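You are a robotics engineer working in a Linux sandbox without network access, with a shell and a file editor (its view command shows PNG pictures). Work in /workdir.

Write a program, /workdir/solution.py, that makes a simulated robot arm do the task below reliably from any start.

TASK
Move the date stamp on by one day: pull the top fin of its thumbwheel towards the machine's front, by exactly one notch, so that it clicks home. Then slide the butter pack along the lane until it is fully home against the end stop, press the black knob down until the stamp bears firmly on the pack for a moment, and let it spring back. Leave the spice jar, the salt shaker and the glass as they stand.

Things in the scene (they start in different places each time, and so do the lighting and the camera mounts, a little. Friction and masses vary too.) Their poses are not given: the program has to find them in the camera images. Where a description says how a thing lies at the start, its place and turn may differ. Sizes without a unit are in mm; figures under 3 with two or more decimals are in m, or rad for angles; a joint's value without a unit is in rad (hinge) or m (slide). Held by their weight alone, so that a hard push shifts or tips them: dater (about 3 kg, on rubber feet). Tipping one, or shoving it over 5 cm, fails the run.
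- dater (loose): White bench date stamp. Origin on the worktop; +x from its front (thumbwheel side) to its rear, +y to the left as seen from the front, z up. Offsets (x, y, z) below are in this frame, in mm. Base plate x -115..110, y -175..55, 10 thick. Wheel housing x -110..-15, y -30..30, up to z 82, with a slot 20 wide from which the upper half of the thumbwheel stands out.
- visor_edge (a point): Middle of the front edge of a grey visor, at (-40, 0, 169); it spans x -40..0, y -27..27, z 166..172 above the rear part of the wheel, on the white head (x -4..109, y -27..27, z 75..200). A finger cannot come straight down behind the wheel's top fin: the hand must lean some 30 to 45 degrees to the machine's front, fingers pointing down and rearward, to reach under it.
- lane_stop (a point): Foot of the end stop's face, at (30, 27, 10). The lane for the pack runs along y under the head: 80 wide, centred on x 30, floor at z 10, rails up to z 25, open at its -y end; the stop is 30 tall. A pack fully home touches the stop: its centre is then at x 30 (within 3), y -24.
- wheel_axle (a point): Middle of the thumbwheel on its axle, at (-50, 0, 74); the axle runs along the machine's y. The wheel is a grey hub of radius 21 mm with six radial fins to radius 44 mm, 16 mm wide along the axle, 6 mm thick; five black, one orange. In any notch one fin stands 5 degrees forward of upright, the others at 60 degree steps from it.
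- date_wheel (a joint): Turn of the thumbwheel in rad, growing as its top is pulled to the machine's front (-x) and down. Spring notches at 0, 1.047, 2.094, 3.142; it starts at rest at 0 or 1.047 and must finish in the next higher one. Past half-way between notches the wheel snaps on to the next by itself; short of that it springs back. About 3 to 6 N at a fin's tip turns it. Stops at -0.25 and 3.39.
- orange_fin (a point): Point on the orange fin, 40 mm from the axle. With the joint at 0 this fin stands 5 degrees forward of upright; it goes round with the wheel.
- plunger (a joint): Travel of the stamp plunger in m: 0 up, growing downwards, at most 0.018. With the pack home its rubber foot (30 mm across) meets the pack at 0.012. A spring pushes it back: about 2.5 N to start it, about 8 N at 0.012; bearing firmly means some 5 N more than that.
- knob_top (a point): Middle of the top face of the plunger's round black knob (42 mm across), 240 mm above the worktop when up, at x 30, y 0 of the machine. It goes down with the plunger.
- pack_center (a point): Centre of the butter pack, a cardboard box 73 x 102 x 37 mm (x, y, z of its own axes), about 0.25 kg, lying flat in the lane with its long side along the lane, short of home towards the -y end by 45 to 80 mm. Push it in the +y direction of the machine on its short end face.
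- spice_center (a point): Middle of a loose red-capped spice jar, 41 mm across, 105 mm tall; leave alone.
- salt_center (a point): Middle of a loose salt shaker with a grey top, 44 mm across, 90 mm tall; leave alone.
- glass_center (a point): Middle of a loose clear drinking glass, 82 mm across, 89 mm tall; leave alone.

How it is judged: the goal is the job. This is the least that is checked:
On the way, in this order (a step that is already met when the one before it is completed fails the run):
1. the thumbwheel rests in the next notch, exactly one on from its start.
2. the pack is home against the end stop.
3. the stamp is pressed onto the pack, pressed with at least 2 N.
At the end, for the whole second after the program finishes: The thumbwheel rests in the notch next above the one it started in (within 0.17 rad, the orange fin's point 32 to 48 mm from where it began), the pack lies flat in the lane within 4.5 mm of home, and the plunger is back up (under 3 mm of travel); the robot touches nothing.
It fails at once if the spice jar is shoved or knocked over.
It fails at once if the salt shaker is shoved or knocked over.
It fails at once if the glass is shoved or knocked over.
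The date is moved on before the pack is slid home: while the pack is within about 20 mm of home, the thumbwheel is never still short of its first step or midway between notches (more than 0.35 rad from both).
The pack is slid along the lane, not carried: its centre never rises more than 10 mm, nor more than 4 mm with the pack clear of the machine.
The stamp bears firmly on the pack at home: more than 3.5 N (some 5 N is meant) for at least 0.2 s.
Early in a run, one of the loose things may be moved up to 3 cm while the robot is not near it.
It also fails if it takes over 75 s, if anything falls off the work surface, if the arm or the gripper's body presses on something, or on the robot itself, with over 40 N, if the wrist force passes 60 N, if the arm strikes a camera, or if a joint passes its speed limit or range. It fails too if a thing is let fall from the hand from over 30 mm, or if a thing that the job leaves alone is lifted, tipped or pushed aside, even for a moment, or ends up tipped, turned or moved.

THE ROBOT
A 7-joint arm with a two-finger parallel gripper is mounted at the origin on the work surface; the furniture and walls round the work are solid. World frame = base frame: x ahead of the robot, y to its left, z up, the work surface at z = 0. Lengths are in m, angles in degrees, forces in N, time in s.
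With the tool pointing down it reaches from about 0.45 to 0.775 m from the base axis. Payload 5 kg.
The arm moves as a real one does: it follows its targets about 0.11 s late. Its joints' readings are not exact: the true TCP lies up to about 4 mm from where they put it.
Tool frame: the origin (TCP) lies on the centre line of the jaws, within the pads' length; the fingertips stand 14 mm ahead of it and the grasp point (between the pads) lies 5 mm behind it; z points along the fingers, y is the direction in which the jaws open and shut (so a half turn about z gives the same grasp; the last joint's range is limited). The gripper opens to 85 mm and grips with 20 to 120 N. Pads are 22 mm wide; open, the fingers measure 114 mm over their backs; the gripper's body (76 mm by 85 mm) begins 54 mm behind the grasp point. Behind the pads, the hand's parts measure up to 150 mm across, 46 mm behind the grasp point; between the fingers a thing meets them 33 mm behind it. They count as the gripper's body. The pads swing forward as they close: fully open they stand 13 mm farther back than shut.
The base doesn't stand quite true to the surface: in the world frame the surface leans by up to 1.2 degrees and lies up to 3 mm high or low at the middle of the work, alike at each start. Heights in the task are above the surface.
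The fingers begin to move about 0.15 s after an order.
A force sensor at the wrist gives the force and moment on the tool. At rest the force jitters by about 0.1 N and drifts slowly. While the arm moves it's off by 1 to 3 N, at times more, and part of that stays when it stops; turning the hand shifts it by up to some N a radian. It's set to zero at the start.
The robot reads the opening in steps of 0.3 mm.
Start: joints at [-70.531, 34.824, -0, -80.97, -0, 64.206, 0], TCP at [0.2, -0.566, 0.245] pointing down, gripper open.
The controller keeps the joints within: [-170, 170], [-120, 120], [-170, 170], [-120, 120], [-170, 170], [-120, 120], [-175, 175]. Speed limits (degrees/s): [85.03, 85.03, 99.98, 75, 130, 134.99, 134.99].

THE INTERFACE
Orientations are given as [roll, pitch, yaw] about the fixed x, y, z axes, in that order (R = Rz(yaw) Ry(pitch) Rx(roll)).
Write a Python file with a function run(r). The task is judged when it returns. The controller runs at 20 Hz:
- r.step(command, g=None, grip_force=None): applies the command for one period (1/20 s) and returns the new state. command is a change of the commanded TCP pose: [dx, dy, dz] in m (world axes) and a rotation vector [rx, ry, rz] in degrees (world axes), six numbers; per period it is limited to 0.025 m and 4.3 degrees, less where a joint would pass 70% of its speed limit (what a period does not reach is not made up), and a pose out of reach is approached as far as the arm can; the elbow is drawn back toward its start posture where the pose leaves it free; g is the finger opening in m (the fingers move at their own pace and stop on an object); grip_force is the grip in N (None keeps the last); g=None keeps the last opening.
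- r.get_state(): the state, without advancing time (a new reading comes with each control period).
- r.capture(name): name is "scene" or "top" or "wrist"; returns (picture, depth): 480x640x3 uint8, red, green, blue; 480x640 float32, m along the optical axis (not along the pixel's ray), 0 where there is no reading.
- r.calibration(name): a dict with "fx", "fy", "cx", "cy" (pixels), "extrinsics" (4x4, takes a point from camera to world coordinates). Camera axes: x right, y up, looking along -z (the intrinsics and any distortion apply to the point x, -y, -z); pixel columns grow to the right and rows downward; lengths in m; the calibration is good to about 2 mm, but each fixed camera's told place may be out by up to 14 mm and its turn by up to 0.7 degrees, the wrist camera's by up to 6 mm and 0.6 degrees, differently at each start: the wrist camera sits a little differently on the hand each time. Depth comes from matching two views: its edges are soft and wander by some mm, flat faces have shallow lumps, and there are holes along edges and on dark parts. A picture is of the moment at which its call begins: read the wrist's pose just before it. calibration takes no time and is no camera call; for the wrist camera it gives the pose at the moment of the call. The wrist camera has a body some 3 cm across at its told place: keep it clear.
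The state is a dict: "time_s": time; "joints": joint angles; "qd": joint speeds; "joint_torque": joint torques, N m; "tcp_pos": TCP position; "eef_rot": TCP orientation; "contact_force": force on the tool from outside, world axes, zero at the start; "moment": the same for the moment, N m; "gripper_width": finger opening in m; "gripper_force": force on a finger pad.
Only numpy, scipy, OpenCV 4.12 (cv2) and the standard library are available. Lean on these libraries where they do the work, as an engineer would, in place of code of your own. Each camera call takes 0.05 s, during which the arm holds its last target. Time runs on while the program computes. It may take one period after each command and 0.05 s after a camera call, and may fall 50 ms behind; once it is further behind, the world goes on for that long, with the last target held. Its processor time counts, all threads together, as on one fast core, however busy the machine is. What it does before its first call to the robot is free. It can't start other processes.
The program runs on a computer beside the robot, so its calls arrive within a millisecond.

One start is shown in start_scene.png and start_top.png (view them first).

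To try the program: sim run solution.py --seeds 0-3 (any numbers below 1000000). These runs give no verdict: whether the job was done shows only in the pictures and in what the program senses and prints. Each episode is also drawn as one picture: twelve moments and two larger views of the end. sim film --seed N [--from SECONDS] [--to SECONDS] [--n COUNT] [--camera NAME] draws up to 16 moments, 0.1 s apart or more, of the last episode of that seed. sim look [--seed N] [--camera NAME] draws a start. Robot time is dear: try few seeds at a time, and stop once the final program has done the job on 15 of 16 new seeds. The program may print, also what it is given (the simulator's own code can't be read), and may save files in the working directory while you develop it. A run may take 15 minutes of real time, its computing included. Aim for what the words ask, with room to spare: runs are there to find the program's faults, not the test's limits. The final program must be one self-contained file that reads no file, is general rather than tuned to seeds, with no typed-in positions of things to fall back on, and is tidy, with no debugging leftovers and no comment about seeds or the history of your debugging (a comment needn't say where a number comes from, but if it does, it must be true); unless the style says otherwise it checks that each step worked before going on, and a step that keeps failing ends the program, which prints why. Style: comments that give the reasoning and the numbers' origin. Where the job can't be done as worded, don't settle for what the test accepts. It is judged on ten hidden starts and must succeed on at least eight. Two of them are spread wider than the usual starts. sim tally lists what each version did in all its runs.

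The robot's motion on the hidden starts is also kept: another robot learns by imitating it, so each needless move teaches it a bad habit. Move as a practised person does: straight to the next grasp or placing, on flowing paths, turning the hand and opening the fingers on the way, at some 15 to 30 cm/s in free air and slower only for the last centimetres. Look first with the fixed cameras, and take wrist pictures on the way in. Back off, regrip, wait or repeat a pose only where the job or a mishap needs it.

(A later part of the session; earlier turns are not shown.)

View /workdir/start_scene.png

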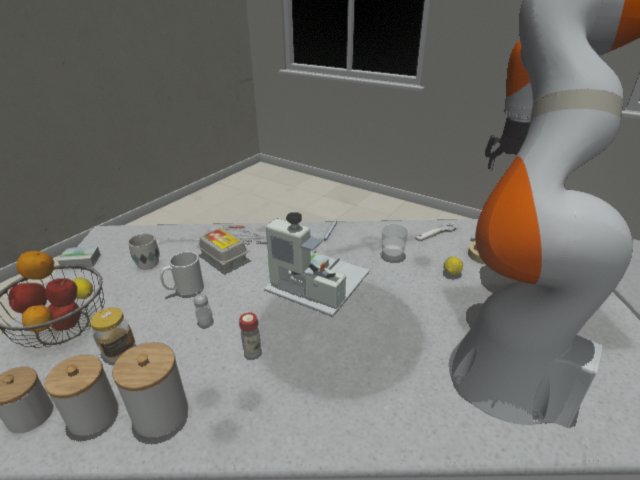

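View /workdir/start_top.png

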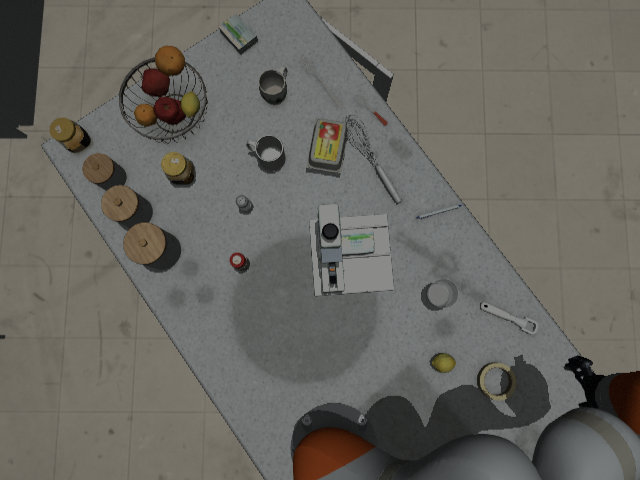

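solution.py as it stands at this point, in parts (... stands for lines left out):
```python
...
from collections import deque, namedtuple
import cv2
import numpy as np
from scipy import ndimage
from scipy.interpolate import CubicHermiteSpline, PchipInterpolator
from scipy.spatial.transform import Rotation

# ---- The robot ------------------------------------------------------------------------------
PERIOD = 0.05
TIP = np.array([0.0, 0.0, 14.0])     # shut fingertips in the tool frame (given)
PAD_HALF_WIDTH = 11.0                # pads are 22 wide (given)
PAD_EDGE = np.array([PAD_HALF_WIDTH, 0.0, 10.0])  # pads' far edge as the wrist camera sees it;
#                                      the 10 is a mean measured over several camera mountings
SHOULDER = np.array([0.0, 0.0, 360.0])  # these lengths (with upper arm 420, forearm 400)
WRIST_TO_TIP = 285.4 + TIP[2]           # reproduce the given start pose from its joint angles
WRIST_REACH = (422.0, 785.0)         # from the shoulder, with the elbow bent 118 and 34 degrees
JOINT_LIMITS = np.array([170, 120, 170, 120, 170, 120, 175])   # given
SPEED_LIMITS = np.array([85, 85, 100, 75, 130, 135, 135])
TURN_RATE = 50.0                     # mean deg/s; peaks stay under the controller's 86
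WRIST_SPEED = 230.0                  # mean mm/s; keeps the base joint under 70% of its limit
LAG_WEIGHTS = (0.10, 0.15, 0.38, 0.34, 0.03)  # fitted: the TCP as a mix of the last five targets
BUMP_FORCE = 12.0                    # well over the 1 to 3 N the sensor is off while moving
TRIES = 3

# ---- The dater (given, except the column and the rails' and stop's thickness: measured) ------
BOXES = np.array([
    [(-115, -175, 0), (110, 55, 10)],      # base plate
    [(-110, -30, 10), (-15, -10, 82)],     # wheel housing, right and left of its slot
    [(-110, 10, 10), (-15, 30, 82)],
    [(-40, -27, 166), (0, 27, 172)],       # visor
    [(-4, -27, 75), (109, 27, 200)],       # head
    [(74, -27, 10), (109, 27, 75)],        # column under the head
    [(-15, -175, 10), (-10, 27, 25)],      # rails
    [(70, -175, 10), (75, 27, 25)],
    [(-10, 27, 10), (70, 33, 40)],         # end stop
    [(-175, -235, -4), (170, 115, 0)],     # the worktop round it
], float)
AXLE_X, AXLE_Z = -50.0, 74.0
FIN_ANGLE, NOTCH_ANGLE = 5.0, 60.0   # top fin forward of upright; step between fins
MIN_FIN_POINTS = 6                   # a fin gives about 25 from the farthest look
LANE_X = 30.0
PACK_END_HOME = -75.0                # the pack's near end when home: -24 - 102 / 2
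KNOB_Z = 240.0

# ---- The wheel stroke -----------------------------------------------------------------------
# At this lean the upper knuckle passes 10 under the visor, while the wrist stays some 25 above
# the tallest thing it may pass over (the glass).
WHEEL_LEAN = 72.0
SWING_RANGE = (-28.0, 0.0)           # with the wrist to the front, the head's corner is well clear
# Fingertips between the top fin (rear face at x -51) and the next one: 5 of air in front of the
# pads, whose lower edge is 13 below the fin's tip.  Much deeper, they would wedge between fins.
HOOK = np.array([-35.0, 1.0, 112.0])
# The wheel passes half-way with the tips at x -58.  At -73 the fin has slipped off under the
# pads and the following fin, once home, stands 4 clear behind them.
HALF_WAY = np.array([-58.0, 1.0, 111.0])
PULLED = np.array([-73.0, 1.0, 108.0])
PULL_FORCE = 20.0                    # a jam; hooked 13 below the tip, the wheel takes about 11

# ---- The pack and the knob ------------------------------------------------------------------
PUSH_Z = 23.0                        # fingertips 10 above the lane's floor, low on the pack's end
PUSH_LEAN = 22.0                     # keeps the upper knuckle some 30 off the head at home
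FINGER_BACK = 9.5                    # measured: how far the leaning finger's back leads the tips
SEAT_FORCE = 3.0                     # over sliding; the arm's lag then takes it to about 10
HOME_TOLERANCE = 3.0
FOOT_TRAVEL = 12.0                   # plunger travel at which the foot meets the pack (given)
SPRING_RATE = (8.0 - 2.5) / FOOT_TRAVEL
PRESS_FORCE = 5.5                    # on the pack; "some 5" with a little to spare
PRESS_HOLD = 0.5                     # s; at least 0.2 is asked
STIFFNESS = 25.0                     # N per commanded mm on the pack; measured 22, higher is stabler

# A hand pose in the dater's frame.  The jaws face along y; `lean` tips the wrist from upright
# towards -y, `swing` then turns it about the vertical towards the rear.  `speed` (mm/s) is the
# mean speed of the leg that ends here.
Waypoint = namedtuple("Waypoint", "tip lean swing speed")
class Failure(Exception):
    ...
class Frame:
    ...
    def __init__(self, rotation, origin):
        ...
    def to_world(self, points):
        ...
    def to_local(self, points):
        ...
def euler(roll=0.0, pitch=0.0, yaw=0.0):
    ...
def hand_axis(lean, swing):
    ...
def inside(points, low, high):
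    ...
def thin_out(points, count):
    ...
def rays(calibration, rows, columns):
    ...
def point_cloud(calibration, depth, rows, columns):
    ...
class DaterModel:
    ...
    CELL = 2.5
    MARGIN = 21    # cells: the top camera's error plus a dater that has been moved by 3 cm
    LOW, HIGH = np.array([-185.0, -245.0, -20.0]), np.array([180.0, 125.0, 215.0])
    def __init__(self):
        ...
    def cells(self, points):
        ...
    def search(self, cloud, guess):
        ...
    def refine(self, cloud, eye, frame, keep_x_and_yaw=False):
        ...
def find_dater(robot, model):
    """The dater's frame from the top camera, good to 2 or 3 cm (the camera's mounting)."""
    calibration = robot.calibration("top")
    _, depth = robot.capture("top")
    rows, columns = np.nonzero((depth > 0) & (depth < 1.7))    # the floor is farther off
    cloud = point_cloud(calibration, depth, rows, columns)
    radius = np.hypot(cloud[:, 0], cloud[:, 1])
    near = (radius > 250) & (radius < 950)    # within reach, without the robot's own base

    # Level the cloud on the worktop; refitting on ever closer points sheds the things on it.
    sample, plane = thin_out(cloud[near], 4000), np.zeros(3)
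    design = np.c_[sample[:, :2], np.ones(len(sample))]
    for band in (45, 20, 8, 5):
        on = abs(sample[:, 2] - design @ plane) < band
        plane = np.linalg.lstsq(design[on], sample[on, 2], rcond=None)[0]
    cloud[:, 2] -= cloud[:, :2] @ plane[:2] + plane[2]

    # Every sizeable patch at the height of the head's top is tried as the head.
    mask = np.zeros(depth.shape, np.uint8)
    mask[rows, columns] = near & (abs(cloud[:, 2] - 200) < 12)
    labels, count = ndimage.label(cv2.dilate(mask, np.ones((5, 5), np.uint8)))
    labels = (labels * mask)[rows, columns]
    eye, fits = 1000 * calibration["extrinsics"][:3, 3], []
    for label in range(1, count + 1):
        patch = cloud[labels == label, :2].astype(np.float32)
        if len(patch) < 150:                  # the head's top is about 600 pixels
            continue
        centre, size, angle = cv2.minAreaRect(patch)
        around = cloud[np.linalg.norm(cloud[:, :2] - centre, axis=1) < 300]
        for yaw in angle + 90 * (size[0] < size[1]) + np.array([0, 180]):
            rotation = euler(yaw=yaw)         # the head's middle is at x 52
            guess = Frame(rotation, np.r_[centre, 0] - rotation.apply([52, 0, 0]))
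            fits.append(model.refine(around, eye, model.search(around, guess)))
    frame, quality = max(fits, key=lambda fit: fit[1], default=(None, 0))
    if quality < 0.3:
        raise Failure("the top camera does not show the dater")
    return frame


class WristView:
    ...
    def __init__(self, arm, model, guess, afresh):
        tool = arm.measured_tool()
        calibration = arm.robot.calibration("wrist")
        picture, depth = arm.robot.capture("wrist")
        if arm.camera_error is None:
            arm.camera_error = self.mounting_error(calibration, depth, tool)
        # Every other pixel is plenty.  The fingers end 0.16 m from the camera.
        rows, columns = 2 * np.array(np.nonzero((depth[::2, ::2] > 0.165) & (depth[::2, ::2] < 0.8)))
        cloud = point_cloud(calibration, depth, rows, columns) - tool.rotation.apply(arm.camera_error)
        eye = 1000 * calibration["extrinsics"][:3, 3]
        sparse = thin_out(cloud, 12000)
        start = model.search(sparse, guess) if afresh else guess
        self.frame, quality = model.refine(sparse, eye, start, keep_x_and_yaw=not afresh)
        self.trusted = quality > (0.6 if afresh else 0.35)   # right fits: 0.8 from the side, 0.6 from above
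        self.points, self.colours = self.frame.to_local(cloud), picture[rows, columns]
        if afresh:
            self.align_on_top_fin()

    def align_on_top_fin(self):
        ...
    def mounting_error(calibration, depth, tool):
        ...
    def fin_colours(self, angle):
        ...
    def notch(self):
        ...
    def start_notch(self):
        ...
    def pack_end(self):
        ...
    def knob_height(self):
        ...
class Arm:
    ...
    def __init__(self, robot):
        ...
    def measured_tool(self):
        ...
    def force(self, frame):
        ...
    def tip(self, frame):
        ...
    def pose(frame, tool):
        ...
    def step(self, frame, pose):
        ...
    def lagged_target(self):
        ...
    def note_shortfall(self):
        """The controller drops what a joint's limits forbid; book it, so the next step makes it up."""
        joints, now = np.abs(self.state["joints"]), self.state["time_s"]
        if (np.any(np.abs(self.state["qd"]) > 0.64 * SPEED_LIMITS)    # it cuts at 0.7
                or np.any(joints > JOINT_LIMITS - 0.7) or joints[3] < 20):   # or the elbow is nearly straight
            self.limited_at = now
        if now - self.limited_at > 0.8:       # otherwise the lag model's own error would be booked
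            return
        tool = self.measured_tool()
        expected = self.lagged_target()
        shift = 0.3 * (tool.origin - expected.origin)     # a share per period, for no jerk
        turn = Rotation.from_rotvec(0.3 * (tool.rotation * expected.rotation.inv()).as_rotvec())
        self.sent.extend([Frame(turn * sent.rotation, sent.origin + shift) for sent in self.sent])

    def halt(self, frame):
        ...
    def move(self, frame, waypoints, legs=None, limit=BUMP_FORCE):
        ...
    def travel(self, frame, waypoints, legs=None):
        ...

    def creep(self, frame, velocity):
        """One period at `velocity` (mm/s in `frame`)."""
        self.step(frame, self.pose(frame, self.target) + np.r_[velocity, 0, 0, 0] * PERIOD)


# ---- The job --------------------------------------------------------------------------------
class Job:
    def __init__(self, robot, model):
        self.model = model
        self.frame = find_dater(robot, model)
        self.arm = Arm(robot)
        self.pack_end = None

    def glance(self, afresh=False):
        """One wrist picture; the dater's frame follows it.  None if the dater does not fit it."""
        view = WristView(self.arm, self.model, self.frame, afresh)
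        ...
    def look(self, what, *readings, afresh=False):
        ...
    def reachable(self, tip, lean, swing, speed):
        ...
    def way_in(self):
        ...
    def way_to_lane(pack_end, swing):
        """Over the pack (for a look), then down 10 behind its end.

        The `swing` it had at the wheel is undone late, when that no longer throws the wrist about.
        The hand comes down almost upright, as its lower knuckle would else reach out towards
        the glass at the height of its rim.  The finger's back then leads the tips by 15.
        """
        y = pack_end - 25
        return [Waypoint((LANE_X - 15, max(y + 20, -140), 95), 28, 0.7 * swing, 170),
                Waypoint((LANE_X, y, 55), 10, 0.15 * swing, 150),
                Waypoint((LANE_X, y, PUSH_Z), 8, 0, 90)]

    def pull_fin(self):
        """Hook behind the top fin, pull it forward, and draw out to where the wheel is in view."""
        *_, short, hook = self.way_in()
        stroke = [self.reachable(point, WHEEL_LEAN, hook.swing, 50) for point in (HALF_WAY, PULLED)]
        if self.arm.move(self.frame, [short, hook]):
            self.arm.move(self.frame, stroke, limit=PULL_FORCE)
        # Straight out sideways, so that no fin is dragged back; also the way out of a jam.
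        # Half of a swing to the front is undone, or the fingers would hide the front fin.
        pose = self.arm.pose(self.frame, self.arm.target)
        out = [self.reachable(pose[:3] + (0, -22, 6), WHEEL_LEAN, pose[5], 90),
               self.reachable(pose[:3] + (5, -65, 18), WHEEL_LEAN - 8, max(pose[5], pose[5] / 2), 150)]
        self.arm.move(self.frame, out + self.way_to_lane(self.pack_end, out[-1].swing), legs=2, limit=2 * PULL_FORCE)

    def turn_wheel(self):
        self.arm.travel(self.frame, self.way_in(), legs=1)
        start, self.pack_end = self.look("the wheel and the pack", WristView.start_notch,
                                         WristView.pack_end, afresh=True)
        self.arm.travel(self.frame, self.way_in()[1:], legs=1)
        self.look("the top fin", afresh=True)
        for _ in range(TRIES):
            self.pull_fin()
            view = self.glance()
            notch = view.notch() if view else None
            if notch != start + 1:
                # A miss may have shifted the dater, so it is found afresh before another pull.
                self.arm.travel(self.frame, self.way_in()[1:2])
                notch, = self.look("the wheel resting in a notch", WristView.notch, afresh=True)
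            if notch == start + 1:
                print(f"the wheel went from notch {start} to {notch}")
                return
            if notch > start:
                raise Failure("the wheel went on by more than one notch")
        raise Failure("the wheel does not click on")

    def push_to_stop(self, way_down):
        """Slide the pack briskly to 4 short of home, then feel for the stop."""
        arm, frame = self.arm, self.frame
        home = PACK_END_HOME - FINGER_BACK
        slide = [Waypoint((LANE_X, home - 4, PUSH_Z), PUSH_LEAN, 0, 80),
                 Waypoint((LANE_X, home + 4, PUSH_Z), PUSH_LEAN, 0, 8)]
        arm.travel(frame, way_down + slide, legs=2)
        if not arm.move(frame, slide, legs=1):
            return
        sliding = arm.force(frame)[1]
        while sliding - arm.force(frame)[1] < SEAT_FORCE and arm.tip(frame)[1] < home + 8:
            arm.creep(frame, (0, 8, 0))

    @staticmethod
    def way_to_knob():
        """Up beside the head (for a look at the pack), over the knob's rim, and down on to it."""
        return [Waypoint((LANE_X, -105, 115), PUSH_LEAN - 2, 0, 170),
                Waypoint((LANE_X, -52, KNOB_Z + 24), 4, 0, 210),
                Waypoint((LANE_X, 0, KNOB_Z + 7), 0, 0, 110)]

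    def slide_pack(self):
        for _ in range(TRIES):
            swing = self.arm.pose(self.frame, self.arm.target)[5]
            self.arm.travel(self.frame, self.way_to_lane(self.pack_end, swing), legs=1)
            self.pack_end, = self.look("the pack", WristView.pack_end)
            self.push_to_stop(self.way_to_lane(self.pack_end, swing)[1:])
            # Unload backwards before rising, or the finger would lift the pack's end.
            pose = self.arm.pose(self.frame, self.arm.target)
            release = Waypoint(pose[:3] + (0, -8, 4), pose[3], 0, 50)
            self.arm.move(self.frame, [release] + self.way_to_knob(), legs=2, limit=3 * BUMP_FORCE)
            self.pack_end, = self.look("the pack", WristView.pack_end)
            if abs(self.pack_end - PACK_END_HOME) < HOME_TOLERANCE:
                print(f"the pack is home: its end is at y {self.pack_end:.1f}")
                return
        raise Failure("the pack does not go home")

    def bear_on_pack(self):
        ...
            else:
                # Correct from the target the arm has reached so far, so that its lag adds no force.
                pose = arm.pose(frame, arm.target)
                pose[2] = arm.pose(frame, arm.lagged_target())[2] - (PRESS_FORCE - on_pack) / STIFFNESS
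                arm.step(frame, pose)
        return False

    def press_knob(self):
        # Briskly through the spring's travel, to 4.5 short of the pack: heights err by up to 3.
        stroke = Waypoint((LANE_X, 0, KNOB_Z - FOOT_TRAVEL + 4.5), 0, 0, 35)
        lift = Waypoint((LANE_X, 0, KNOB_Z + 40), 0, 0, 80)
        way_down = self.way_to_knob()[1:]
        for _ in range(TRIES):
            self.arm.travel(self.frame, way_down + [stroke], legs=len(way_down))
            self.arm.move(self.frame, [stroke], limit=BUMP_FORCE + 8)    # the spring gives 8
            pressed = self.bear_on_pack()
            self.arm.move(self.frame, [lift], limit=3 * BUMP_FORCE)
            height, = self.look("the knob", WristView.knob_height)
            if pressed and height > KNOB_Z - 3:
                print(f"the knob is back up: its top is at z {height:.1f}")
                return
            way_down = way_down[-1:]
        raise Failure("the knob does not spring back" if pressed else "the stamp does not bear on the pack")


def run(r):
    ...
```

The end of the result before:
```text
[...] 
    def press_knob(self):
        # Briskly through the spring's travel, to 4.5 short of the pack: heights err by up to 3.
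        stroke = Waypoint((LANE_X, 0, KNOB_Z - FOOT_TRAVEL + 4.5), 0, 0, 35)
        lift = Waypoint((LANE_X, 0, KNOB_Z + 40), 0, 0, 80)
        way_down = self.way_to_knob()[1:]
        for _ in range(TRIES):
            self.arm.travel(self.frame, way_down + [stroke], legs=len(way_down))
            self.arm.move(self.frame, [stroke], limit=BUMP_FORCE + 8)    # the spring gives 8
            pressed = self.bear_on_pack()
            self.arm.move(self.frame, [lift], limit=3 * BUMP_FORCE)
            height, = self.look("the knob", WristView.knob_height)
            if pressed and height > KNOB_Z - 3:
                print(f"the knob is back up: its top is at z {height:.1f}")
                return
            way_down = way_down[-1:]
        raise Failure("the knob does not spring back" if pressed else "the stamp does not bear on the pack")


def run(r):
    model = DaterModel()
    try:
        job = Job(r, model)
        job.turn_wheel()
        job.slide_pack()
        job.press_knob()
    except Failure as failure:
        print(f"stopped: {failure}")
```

```bash
cd /workdir; python3 - <<'E'
s=open('solution.py').read()
def rep(a,b):
    global s
    assert s.count(a)==1,(s.count(a),a); s=s.replace(a,b)
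rep('''PAD_HALF_WIDTH = 11.0                # pads are 22 wide (given)
PAD_EDGE = np.array([PAD_HALF_WIDTH, 0.0, 10.0])  # pads' far edge as the wrist camera sees it;
#                                      the 10 is a mean measured over several camera mountings
SHOULDER = np.array([0.0, 0.0, 360.0])  # these lengths (with upper arm 420, forearm 400)
WRIST_TO_TIP = 285.4 + TIP[2]           # reproduce the given start pose from its joint angles
''','''# The shut pads' far edge as the wrist camera sees it: half their given width of 22, and a
# length measured in its pictures and averaged over several camera mountings.
PAD_EDGE = np.array([11.0, 0.0, 10.0])
# With an upper arm of 420 and a forearm of 400, these reproduce the given start pose.
SHOULDER = np.array([0.0, 0.0, 360.0])
WRIST_TO_TIP = 285.4 + TIP[2]
''')
rep("# ---- The dater (given, except the column and the rails' and stop's thickness: measured) ------\n",
"# ---- The dater ------------------------------------------------------------------------------\n# As given, but for the column and the rails' thickness, which are read off wrist depth\n# pictures, and the back of the stop, which is never in view.\n")
rep("passes 10 under the visor","passes some 8 under the visor")
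rep("half-way with the tips at x -58.","half-way with the tips near x -58.")
rep("# fingertips 10 above the lane's floor, low on the pack's end","# low on the pack's end, with the fingers 10 off the floor")
rep("HOME_TOLERANCE = 3.0\n","HOME_TOLERANCE = 3.0                 # inside the 4.5 allowed; the end reads to within 1\n")
rep("SPRING_RATE = (8.0 - 2.5) / FOOT_TRAVEL\n","SPRING_RATE = (8.0 - 2.5) / FOOT_TRAVEL   # N/mm, from the given forces at its two ends\n")
rep("leads the tips by 15.","leads the tips by up to 15.")
rep('''    rows, columns = np.nonzero((depth > 0) & (depth < 1.7))    # the floor is farther off
''','''    eye = 1000 * calibration["extrinsics"][:3, 3]
    rows, columns = np.nonzero((depth > 0) & (1000 * depth < eye[2] + 250))    # without the floor
''')
rep('''    eye, fits = 1000 * calibration["extrinsics"][:3, 3], []
''','''    fits = []
''')
rep('''        while sliding - arm.force(frame)[1] < SEAT_FORCE and arm.tip(frame)[1] < home + 8:
            arm.creep''','''        for _ in range(round(1.5 / PERIOD)):      # 12 mm at most
            if sliding - arm.force(frame)[1] > SEAT_FORCE:
                return
            arm.creep''')
rep('''        self.arm.move(self.frame, out + self.way_to_lane(self.pack_end, out[-1].swing), legs=2, limit=2 * PULL_FORCE)
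''','''        onwards = self.way_to_lane(self.pack_end, out[-1].swing)
        self.arm.move(self.frame, out + onwards, legs=2, limit=2 * PULL_FORCE)   # allows for unloading
''')
rep('''        if (np.any(np.abs(self.state["qd"]) > 0.64 * SPEED_LIMITS)    # it cuts at 0.7
                or np.any(joints > JOINT_LIMITS - 0.7) or joints[3] < 20):   # or the elbow is nearly straight
''','''        fast = np.any(np.abs(self.state["qd"]) > 0.64 * SPEED_LIMITS)    # it cuts at 0.7
        if fast or np.any(joints > JOINT_LIMITS - 0.7) or joints[3] < 20:    # 20: elbow nearly straight
''')
rep('''    def turn_wheel(self):
''','''    def turn_wheel(self):
        """Go in past two wrist pictures, pull, and read the notch on the way out."""
''')
rep('''    def slide_pack(self):
''','''    def slide_pack(self):
        """Push the pack to the stop, and see on the way up to the knob that it is home."""
''')
rep('''    def press_knob(self):
''','''    def press_knob(self):
        """Stamp the pack, lift clear, and see that the knob has come back up."""
''')
rep('''class Job:
''','''class Job:
    """The three steps.  Each leaves the hand moving on towards the next."""

''')
open('solution.py','w').write(s)
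E
awk 'length>108' solution.py; sed -n 272,362p solution.py; sim run solution.py --seeds 101-106
```

```text
        start = model.search(sparse, guess) if afresh else guess
        self.frame, quality = model.refine(sparse, eye, start, keep_x_and_yaw=not afresh)
        self.trusted = quality > (0.6 if afresh else 0.35)   # right fits: 0.8 from the side, 0.6 from above
        self.points, self.colours = self.frame.to_local(cloud), picture[rows, columns]
        if afresh:
            self.align_on_top_fin()

    def align_on_top_fin(self):
        """Seen from the side, few faces fix x; so x is taken from the fin that is to be hooked."""
        fin = self.points[inside(self.points, (-72, -12, 104), (-36, 10, 120))]  # above its neighbours
        if len(fin) < MIN_FIN_POINTS:
            self.trusted = False
            return
        expected = AXLE_X - (fin[:, 2] - AXLE_Z) * np.tan(np.radians(FIN_ANGLE))
        shift = np.array([np.median(fin[:, 0] - expected), 0, 0])
        self.frame = Frame(self.frame.rotation, self.frame.to_world(shift))
        self.points = self.points - shift

    @staticmethod
    def mounting_error(calibration, depth, tool):
        """How far off the camera sees the shut pads, in the tool frame (its place is told to 6 mm)."""
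        rows, columns = np.nonzero((depth > 0) & (depth < 0.18))
        points = tool.to_local(point_cloud(calibration, depth, rows, columns))
        hand = inside(points, (-5, -25, -25), (25, 25, 25))
        full_rows = np.flatnonzero(np.bincount(rows[hand], minlength=1) > 20)  # pads: 40 pixels wide
        if len(full_rows) < 20:
            raise Failure("the wrist camera does not show the shut fingers")
        top = full_rows[0]
        column = np.median(columns[hand & (rows >= top) & (rows < top + 8)])
        side = hand & (abs(columns - column) < 10) & (rows > top + 5) & (rows < top + 25)
        # Depth is soft at edges, so the edge's ray is cut with the pads' flat side instead.
        eye = tool.to_local(1000 * calibration["extrinsics"][:3, 3])
        ray = tool.rotation.apply(rays(calibration, top - 0.5, column), inverse=True)
        return eye + ray * (np.median(points[side, 0]) - eye[0]) / ray[0] - PAD_EDGE

    def fin_colours(self, angle):
        """Colours of the points where a fin would be if it stood `angle` forward of upright."""
        near = inside(self.points, (-105, -12, 84), (5, 10, 125))
        local = euler(pitch=angle).apply(self.points[near] - (AXLE_X, 0, AXLE_Z))
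        return self.colours[near][inside(local, (-7, -12, 24), (7, 10, 44))].astype(float)

    def notch(self):
        """The wheel's notch: 0, 1, or 2 once the orange fin has gone into the housing.

        None if fins are not seen at both of their resting places.
        """
        fins = [self.fin_colours(FIN_ANGLE + notch * NOTCH_ANGLE) for notch in (0, 1)]
        if min(map(len, fins)) < MIN_FIN_POINTS:
            return None
        for notch, colours in enumerate(fins):
            red, green, blue = colours.T      # ratios hold in shadow too
            if np.mean((red > 30) & (red > 1.4 * green) & (red > 2 * blue)) > 0.25:
                return notch
        return 2

    def start_notch(self):
        """As `notch`, but the wheel starts in 0 or 1, so anything else is a misreading."""
        notch = self.notch()
        return notch if notch in (0, 1) else None

    def pack_end(self):
        """The y of the pack's near end face, or None if it is out of sight."""
        face = inside(self.points, (LANE_X - 28, -175, 18), (LANE_X + 28, -60, 41))
        return np.median(self.points[face, 1]) if face.sum() >= 25 else None

    def knob_height(self):
        """The z of the knob's top, seen from above, or None if it is out of sight."""
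        top = inside(self.points, (LANE_X - 12, -12, KNOB_Z - 22), (LANE_X + 14, 12, KNOB_Z + 10))
        return np.median(self.points[top, 2]) if top.sum() >= 25 else None


# ---- Moving ---------------------------------------------------------------------------------
class Arm:
    """Moves the fingertips along smooth paths that can be planned afresh without a halt."""

    def __init__(self, robot):
        self.robot, self.state = robot, robot.get_state()
        self.camera_error, self.limited_at = None, -np.inf
        self.target = self.previous = self.measured_tool()
        self.sent = deque([self.target] * len(LAG_WEIGHTS), maxlen=len(LAG_WEIGHTS))

    def measured_tool(self):
        return Frame(euler(*self.state["eef_rot"]), 1000 * self.state["tcp_pos"])

    def force(self, frame):
        return frame.rotation.apply(self.state["contact_force"], inverse=True)

    def tip(self, frame):
        return frame.to_local(self.measured_tool().to_world(TIP))

    @staticmethod
seed 101: ran (14.95 s)
  peaks (forces smoothed over 0.04 s; joint_speed as a share of its limit): {'wrist_N': 15.13, 'joint_speed': 0.48}
  printed:
    the wheel went from notch 0 to 1
    the pack is home: its end is at y -74.6
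    the stamp bears on the pack with 5.4 N at 9.9 mm
    the knob is back up: its top is at z 240.0
seed 102: ran (14.85 s)
  peaks (forces smoothed over 0.04 s; joint_speed as a share of its limit): {'wrist_N': 14.66, 'joint_speed': 0.55}
  printed:
    the wheel went from notch 1 to 2
    the pack is home: its end is at y -74.6
    the stamp bears on the pack with 5.5 N at 10.5 mm
    the knob is back up: its top is at z 240.1
seed 103: ran (15.25 s)
  peaks (forces smoothed over 0.04 s; joint_speed as a share of its limit): {'wrist_N': 15.02, 'joint_speed': 0.53}
  printed:
    the wheel went from notch 1 to 2
    the pack is home: its end is at y -74.4
    the stamp bears on the pack with 5.5 N at 10.4 mm
    the knob is back up: its top is at z 240.3
seed 104: ran (14.65 s)
  peaks (forces smoothed over 0.04 s; joint_speed as a share of its limit): {'wrist_N': 14.73, 'joint_speed': 0.59}
  printed:
    the wheel went from notch 0 to 1
    the pack is home: its end is at y -74.6
    the stamp bears on the pack with 5.5 N at 10.0 mm
    the knob is back up: its top is at z 240.2
seed 105: ran (14.95 s)
  peaks (forces smoothed over 0.04 s; joint_speed as a share of its limit): {'wrist_N': 14.99, 'joint_speed': 0.47}
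  printed:
    the wheel went from notch 0 to 1
    the pack is home: its end is at y -74.6
    the stamp bears on the pack with 5.5 N at 10.4 mm
    the knob is back up: its top is at z 239.6
seed 106: ran (15.1 s)
  peaks (forces smoothed over 0.04 s; joint_speed as a share of its limit): {'wrist_N': 14.98, 'joint_speed': 0.48}
  printed:
    the wheel went from notch 1 to 2
    the pack is home: its end is at y -74.2
    the stamp bears on the pack with 5.4 N at 11.8 mm
    the knob is back up: its top is at z 239.9
seed 101 drawn, picture: /workdir/pics/film_27_101.png
seed 102 drawn, picture: /workdir/pics/film_27_102.png
seed 103 drawn, picture: /workdir/pics/film_27_103.png
seed 104 drawn, picture: /workdir/pics/film_27_104.png
seed 105 drawn, picture: /workdir/pics/film_27_105.png
seed 106 drawn, picture: /workdir/pics/film_27_106.png
6 run
```

View /workdir/pics/film_27_104.png

```bash
cd /workdir; sim film --seed 104 --from 3.6 --to 6.0 --n 12 --camera wrist; sim film --seed 104 --from 3.6 --to 12.8 --n 12 --camera top
```

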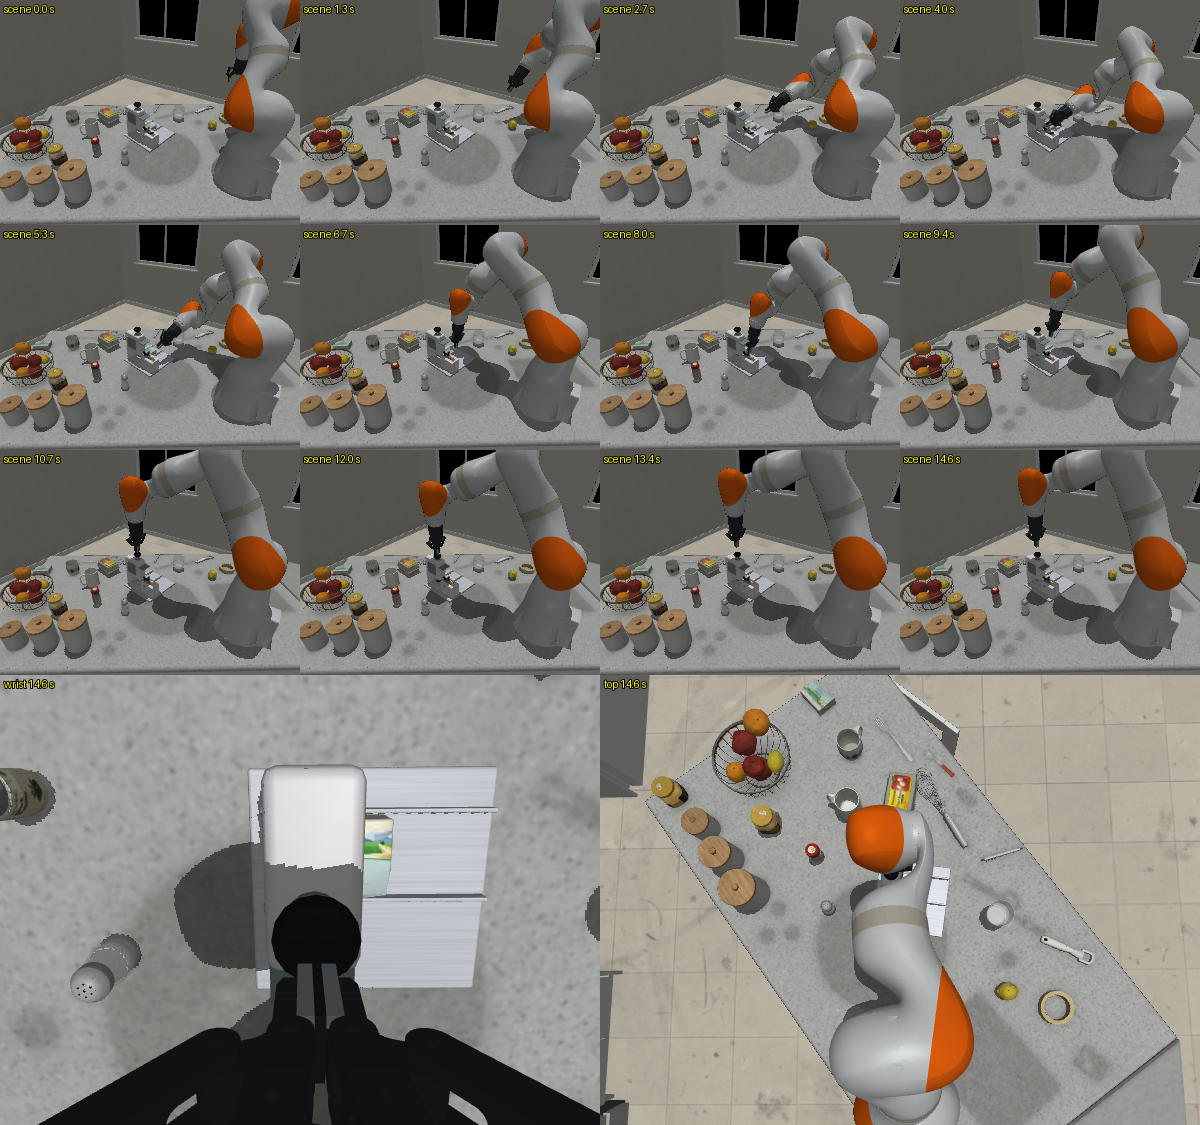

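```text
picture: /workdir/pics/part_0_104.png
picture: /workdir/pics/part_1_104.png
```

View /workdir/pics/part_0_104.png

```bash
cd /workdir; sim run solution.py --seeds 107-111 | grep -v drawn; sim run solution.py --seeds 112-116 | grep -v drawn
```

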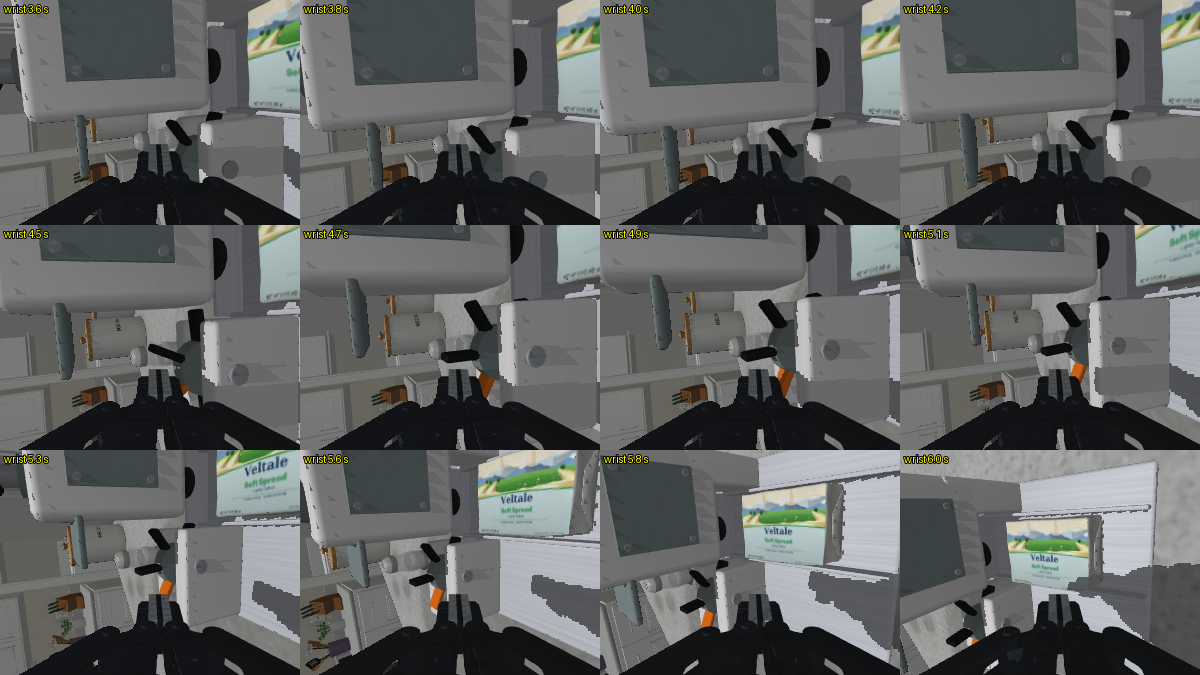

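```text
seed 107: ran (15.2 s)
  peaks (forces smoothed over 0.04 s; joint_speed as a share of its limit): {'wrist_N': 14.73, 'joint_speed': 0.46}
  printed:
    the wheel went from notch 0 to 1
    the pack is home: its end is at y -74.6
    the stamp bears on the pack with 5.5 N at 11.1 mm
    the knob is back up: its top is at z 240.3
seed 108: ran (15.0 s)
  peaks (forces smoothed over 0.04 s; joint_speed as a share of its limit): {'wrist_N': 15.08, 'joint_speed': 0.48}
  printed:
    the wheel went from notch 0 to 1
    the pack is home: its end is at y -74.6
    the stamp bears on the pack with 5.4 N at 9.2 mm
    the knob is back up: its top is at z 240.7
seed 109: ran (15.45 s)
  peaks (forces smoothed over 0.04 s; joint_speed as a share of its limit): {'wrist_N': 15.15, 'joint_speed': 0.58}
  printed:
    the wheel went from notch 1 to 2
    the pack is home: its end is at y -75.0
    the stamp bears on the pack with 5.6 N at 10.1 mm
    the knob is back up: its top is at z 240.4
seed 110: ran (15.05 s)
  peaks (forces smoothed over 0.04 s; joint_speed as a share of its limit): {'wrist_N': 14.93, 'joint_speed': 0.45}
  printed:
    the wheel went from notch 0 to 1
    the pack is home: its end is at y -74.7
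    the stamp bears on the pack with 5.4 N at 10.3 mm
    the knob is back up: its top is at z 240.7
seed 111: ran (14.6 s)
  peaks (forces smoothed over 0.04 s; joint_speed as a share of its limit): {'wrist_N': 14.63, 'joint_speed': 0.49}
  printed:
    the wheel went from notch 1 to 2
    the pack is home: its end is at y -74.7
    the stamp bears on the pack with 5.5 N at 10.1 mm
    the knob is back up: its top is at z 240.1
5 run
seed 112: ran (14.6 s)
  peaks (forces smoothed over 0.04 s; joint_speed as a share of its limit): {'wrist_N': 16.35, 'joint_speed': 0.63}
  printed:
    the wheel went from notch 0 to 1
    the pack is home: its end is at y -74.7
    the stamp bears on the pack with 5.7 N at 10.2 mm
    the knob is back up: its top is at z 240.3
seed 113: ran (14.65 s)
  peaks (forces smoothed over 0.04 s; joint_speed as a share of its limit): {'wrist_N': 16.34, 'joint_speed': 0.47}
  printed:
    the wheel went from notch 0 to 1
    the pack is home: its end is at y -74.5
    the stamp bears on the pack with 5.6 N at 9.3 mm
    the knob is back up: its top is at z 240.3
seed 114: ran (15.35 s)
  peaks (forces smoothed over 0.04 s; joint_speed as a share of its limit): {'wrist_N': 14.51, 'joint_speed': 0.45}
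  printed:
    the wheel went from notch 1 to 2
    the pack is home: its end is at y -74.8
    the stamp bears on the pack with 5.5 N at 10.4 mm
    the knob is back up: its top is at z 240.3
seed 115: ran (14.8 s)
  peaks (forces smoothed over 0.04 s; joint_speed as a share of its limit): {'wrist_N': 14.73, 'joint_speed': 0.48}
  printed:
    the wheel went from notch 0 to 1
    the pack is home: its end is at y -74.6
    the stamp bears on the pack with 5.6 N at 11.2 mm
    the knob is back up: its top is at z 240.3
seed 116: ran (15.0 s)
  peaks (forces smoothed over 0.04 s; joint_speed as a share of its limit): {'wrist_N': 15.3, 'joint_speed': 0.53}
  printed:
    the wheel went from notch 1 to 2
    the pack is home: its end is at y -75.0
    the stamp bears on the pack with 5.5 N at 10.1 mm
    the knob is back up: its top is at z 240.8
5 run
```

```bash
cd /workdir; python3 -c "
import cv2,glob,numpy as np
im=[]
for s in range(101,117):
    a=cv2.imread(glob.glob(f'pics/film_*_{s}.png')[0]);im.append(np.hstack([a[85:185,60:240],a[535:635,960:1140]]))
cv2.imwrite('pics/m.png',cv2.resize(np.vstack([np.hstack(im[i:i+3]+[im[0]*0]*(3-len(im[i:i+3]))) for i in range(0,16,3)]),None,fx=1.7,fy=1.7,interpolation=cv2.INTER_CUBIC))"; sim tally
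```

View /workdir/pics/m.png

```text
version 1, cap.py: 1 runs, on seeds 0; peak wrist force 0 N, highest fall 0 mm, largest shift of a thing to be left alone 0 mm
version 2, cap.py: 7 runs, on seeds 1-7; peak wrist force 0 N, highest fall 0 mm, largest shift of a thing to be left alone 1 mm
version 3, ex1.py: 1 runs, on seeds 0; peak wrist force 4 N, highest fall 0 mm, largest shift of a thing to be left alone 0 mm
version 4, dev.py: 1 runs, on seeds 0; peak wrist force 26 N, highest fall 0 mm, largest shift of a thing to be left alone 0 mm
version 5, dev.py: 3 runs, on seeds 1-3; peak wrist force 16 N, highest fall 0 mm, largest shift of a thing to be left alone 1 mm
version 6, dev.py: 4 runs, on seeds 4-7; peak wrist force 17 N, highest fall 0 mm, largest shift of a thing to be left alone 1 mm
version 7, devA.py: 1 runs, on seeds 5; peak wrist force 16 N, highest fall 0 mm, largest shift of a thing to be left alone 1 mm
version 8, devB.py: 1 runs, on seeds 8; peak wrist force 17 N, highest fall 0 mm, largest shift of a thing to be left alone 2 mm
version 9, devC.py: 1 runs, on seeds 9; peak wrist force 38 N, highest fall 0 mm, largest shift of a thing to be left alone 3 mm
version 10, devC.py: 1 runs, on seeds 9; peak wrist force 38 N, highest fall 0 mm, largest shift of a thing to be left alone 3 mm
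version 11, solution.py as it stands: 16 runs, on seeds 101-116; peak wrist force 16 N, highest fall 0 mm, largest shift of a thing to be left alone 3 mm
```

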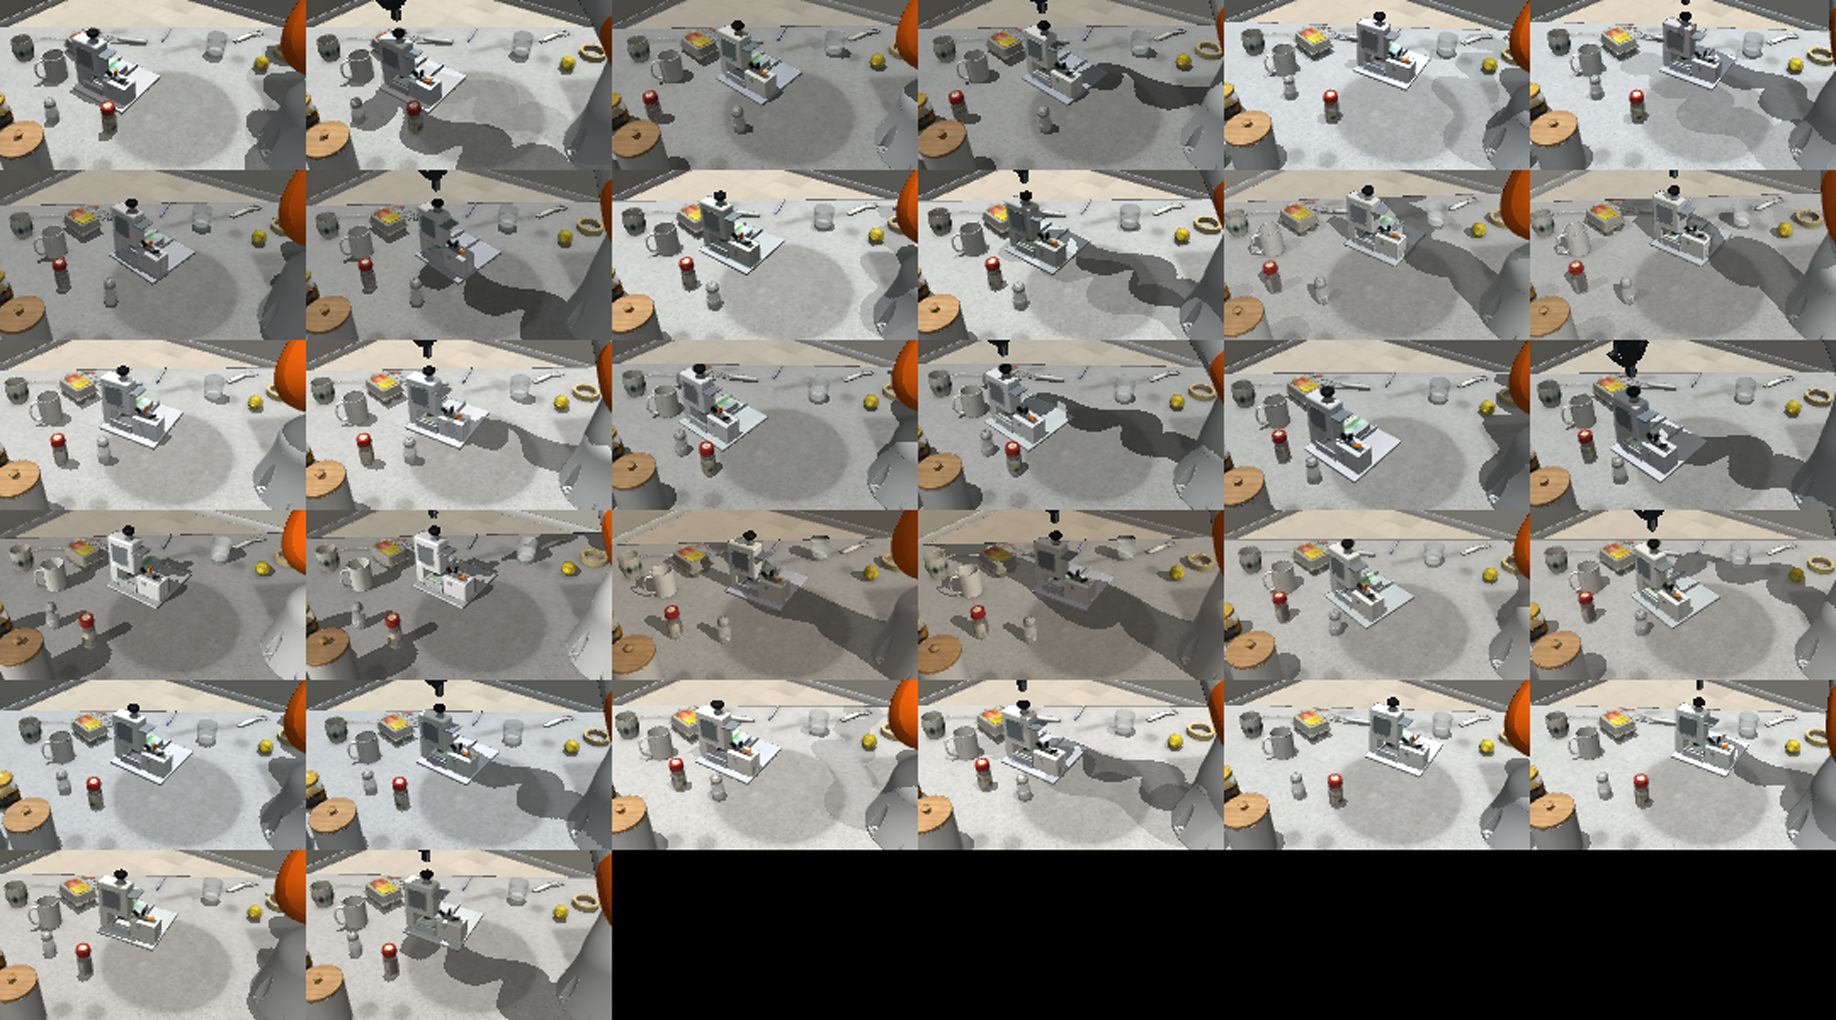

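```bash
cd /workdir; cat > idle.py <<'E'
def run(r):
    for _ in range(120): r.step([0]*6)
E
sim run idle.py --seeds 9-9; sim tally | tail -2
```

```text
seed 9: ran (7.3 s)
  peaks (forces smoothed over 0.04 s; joint_speed as a share of its limit): {'wrist_N': 0.03, 'joint_speed': 0.0}
seed 9 drawn, picture: /workdir/pics/film_38_9.png
1 run
version 11, solution.py as it stands: 16 runs, on seeds 101-116; peak wrist force 16 N, highest fall 0 mm, largest shift of a thing to be left alone 3 mm
version 12, idle.py: 1 runs, on seeds 9; peak wrist force 0 N, highest fall 0 mm, largest shift of a thing to be left alone 1 mm
```

```bash
cd /workdir; cat solution.py wrap.py > dev.py; sim run dev.py --seeds 9-9; sed 's/120/20/' idle.py > idle2.py; sim run idle2.py --seeds 101-116 >/dev/null; sim tally | tail -3
```

```text
seed 9: ran (14.9 s)
  peaks (forces smoothed over 0.04 s; joint_speed as a share of its limit): {'wrist_N': 15.21, 'joint_speed': 0.48}
  printed:
    top [542.2  55.2 109.9] [-0.  -0.   6.2]
    t 2.05 q 0.89 fin [524.9  48.2 104.4] [-0.7  0.4  6.1] notch 1 [29, 50] pack -124.5 [-0.8  2.7 -2.3]
    t 2.75 q 0.91 fin [524.9  48.5 104.9] [-0.8  0.4  6. ] notch 1 [67, 108] pack -124.5 
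    t 5.50 q 0.88 fin [525.1  48.  105.6] [-0.6  0.4  6. ] notch 2 [169, 45] pack None 
    the wheel went from notch 1 to 2
    t 6.30 q 0.89 fin [525.2  47.6 105.9] [-0.7  0.5  6. ] notch None [77, 0] pack -124.3 
    t 9.40 q 0.88 fin [525.   47.6 106.2] [-0.7  0.4  6. ] notch None [0, 0] pack -74.9 
    the pack is home: its end is at y -74.9
    the stamp bears on the pack with 5.6 N at 10.1 mm
    t 13.55 q 0.75 fin [524.8  47.5 106.4] [-0.6  0.3  6. ] notch None [0, 0] pack -77.1 
    the knob is back up: its top is at z 240.7
    /workdir/ex/r18772_2212.pkl
seed 9 drawn, picture: /workdir/pics/film_39_9.png
1 run
version 12, idle.py: 1 runs, on seeds 9; peak wrist force 0 N, highest fall 0 mm, largest shift of a thing to be left alone 1 mm
version 13, dev.py: 1 runs, on seeds 9; peak wrist force 15 N, highest fall 0 mm, largest shift of a thing to be left alone 1 mm
version 14, idle2.py: 16 runs, on seeds 101-116; peak wrist force 0 N, highest fall 0 mm, largest shift of a thing to be left alone 3 mm
```

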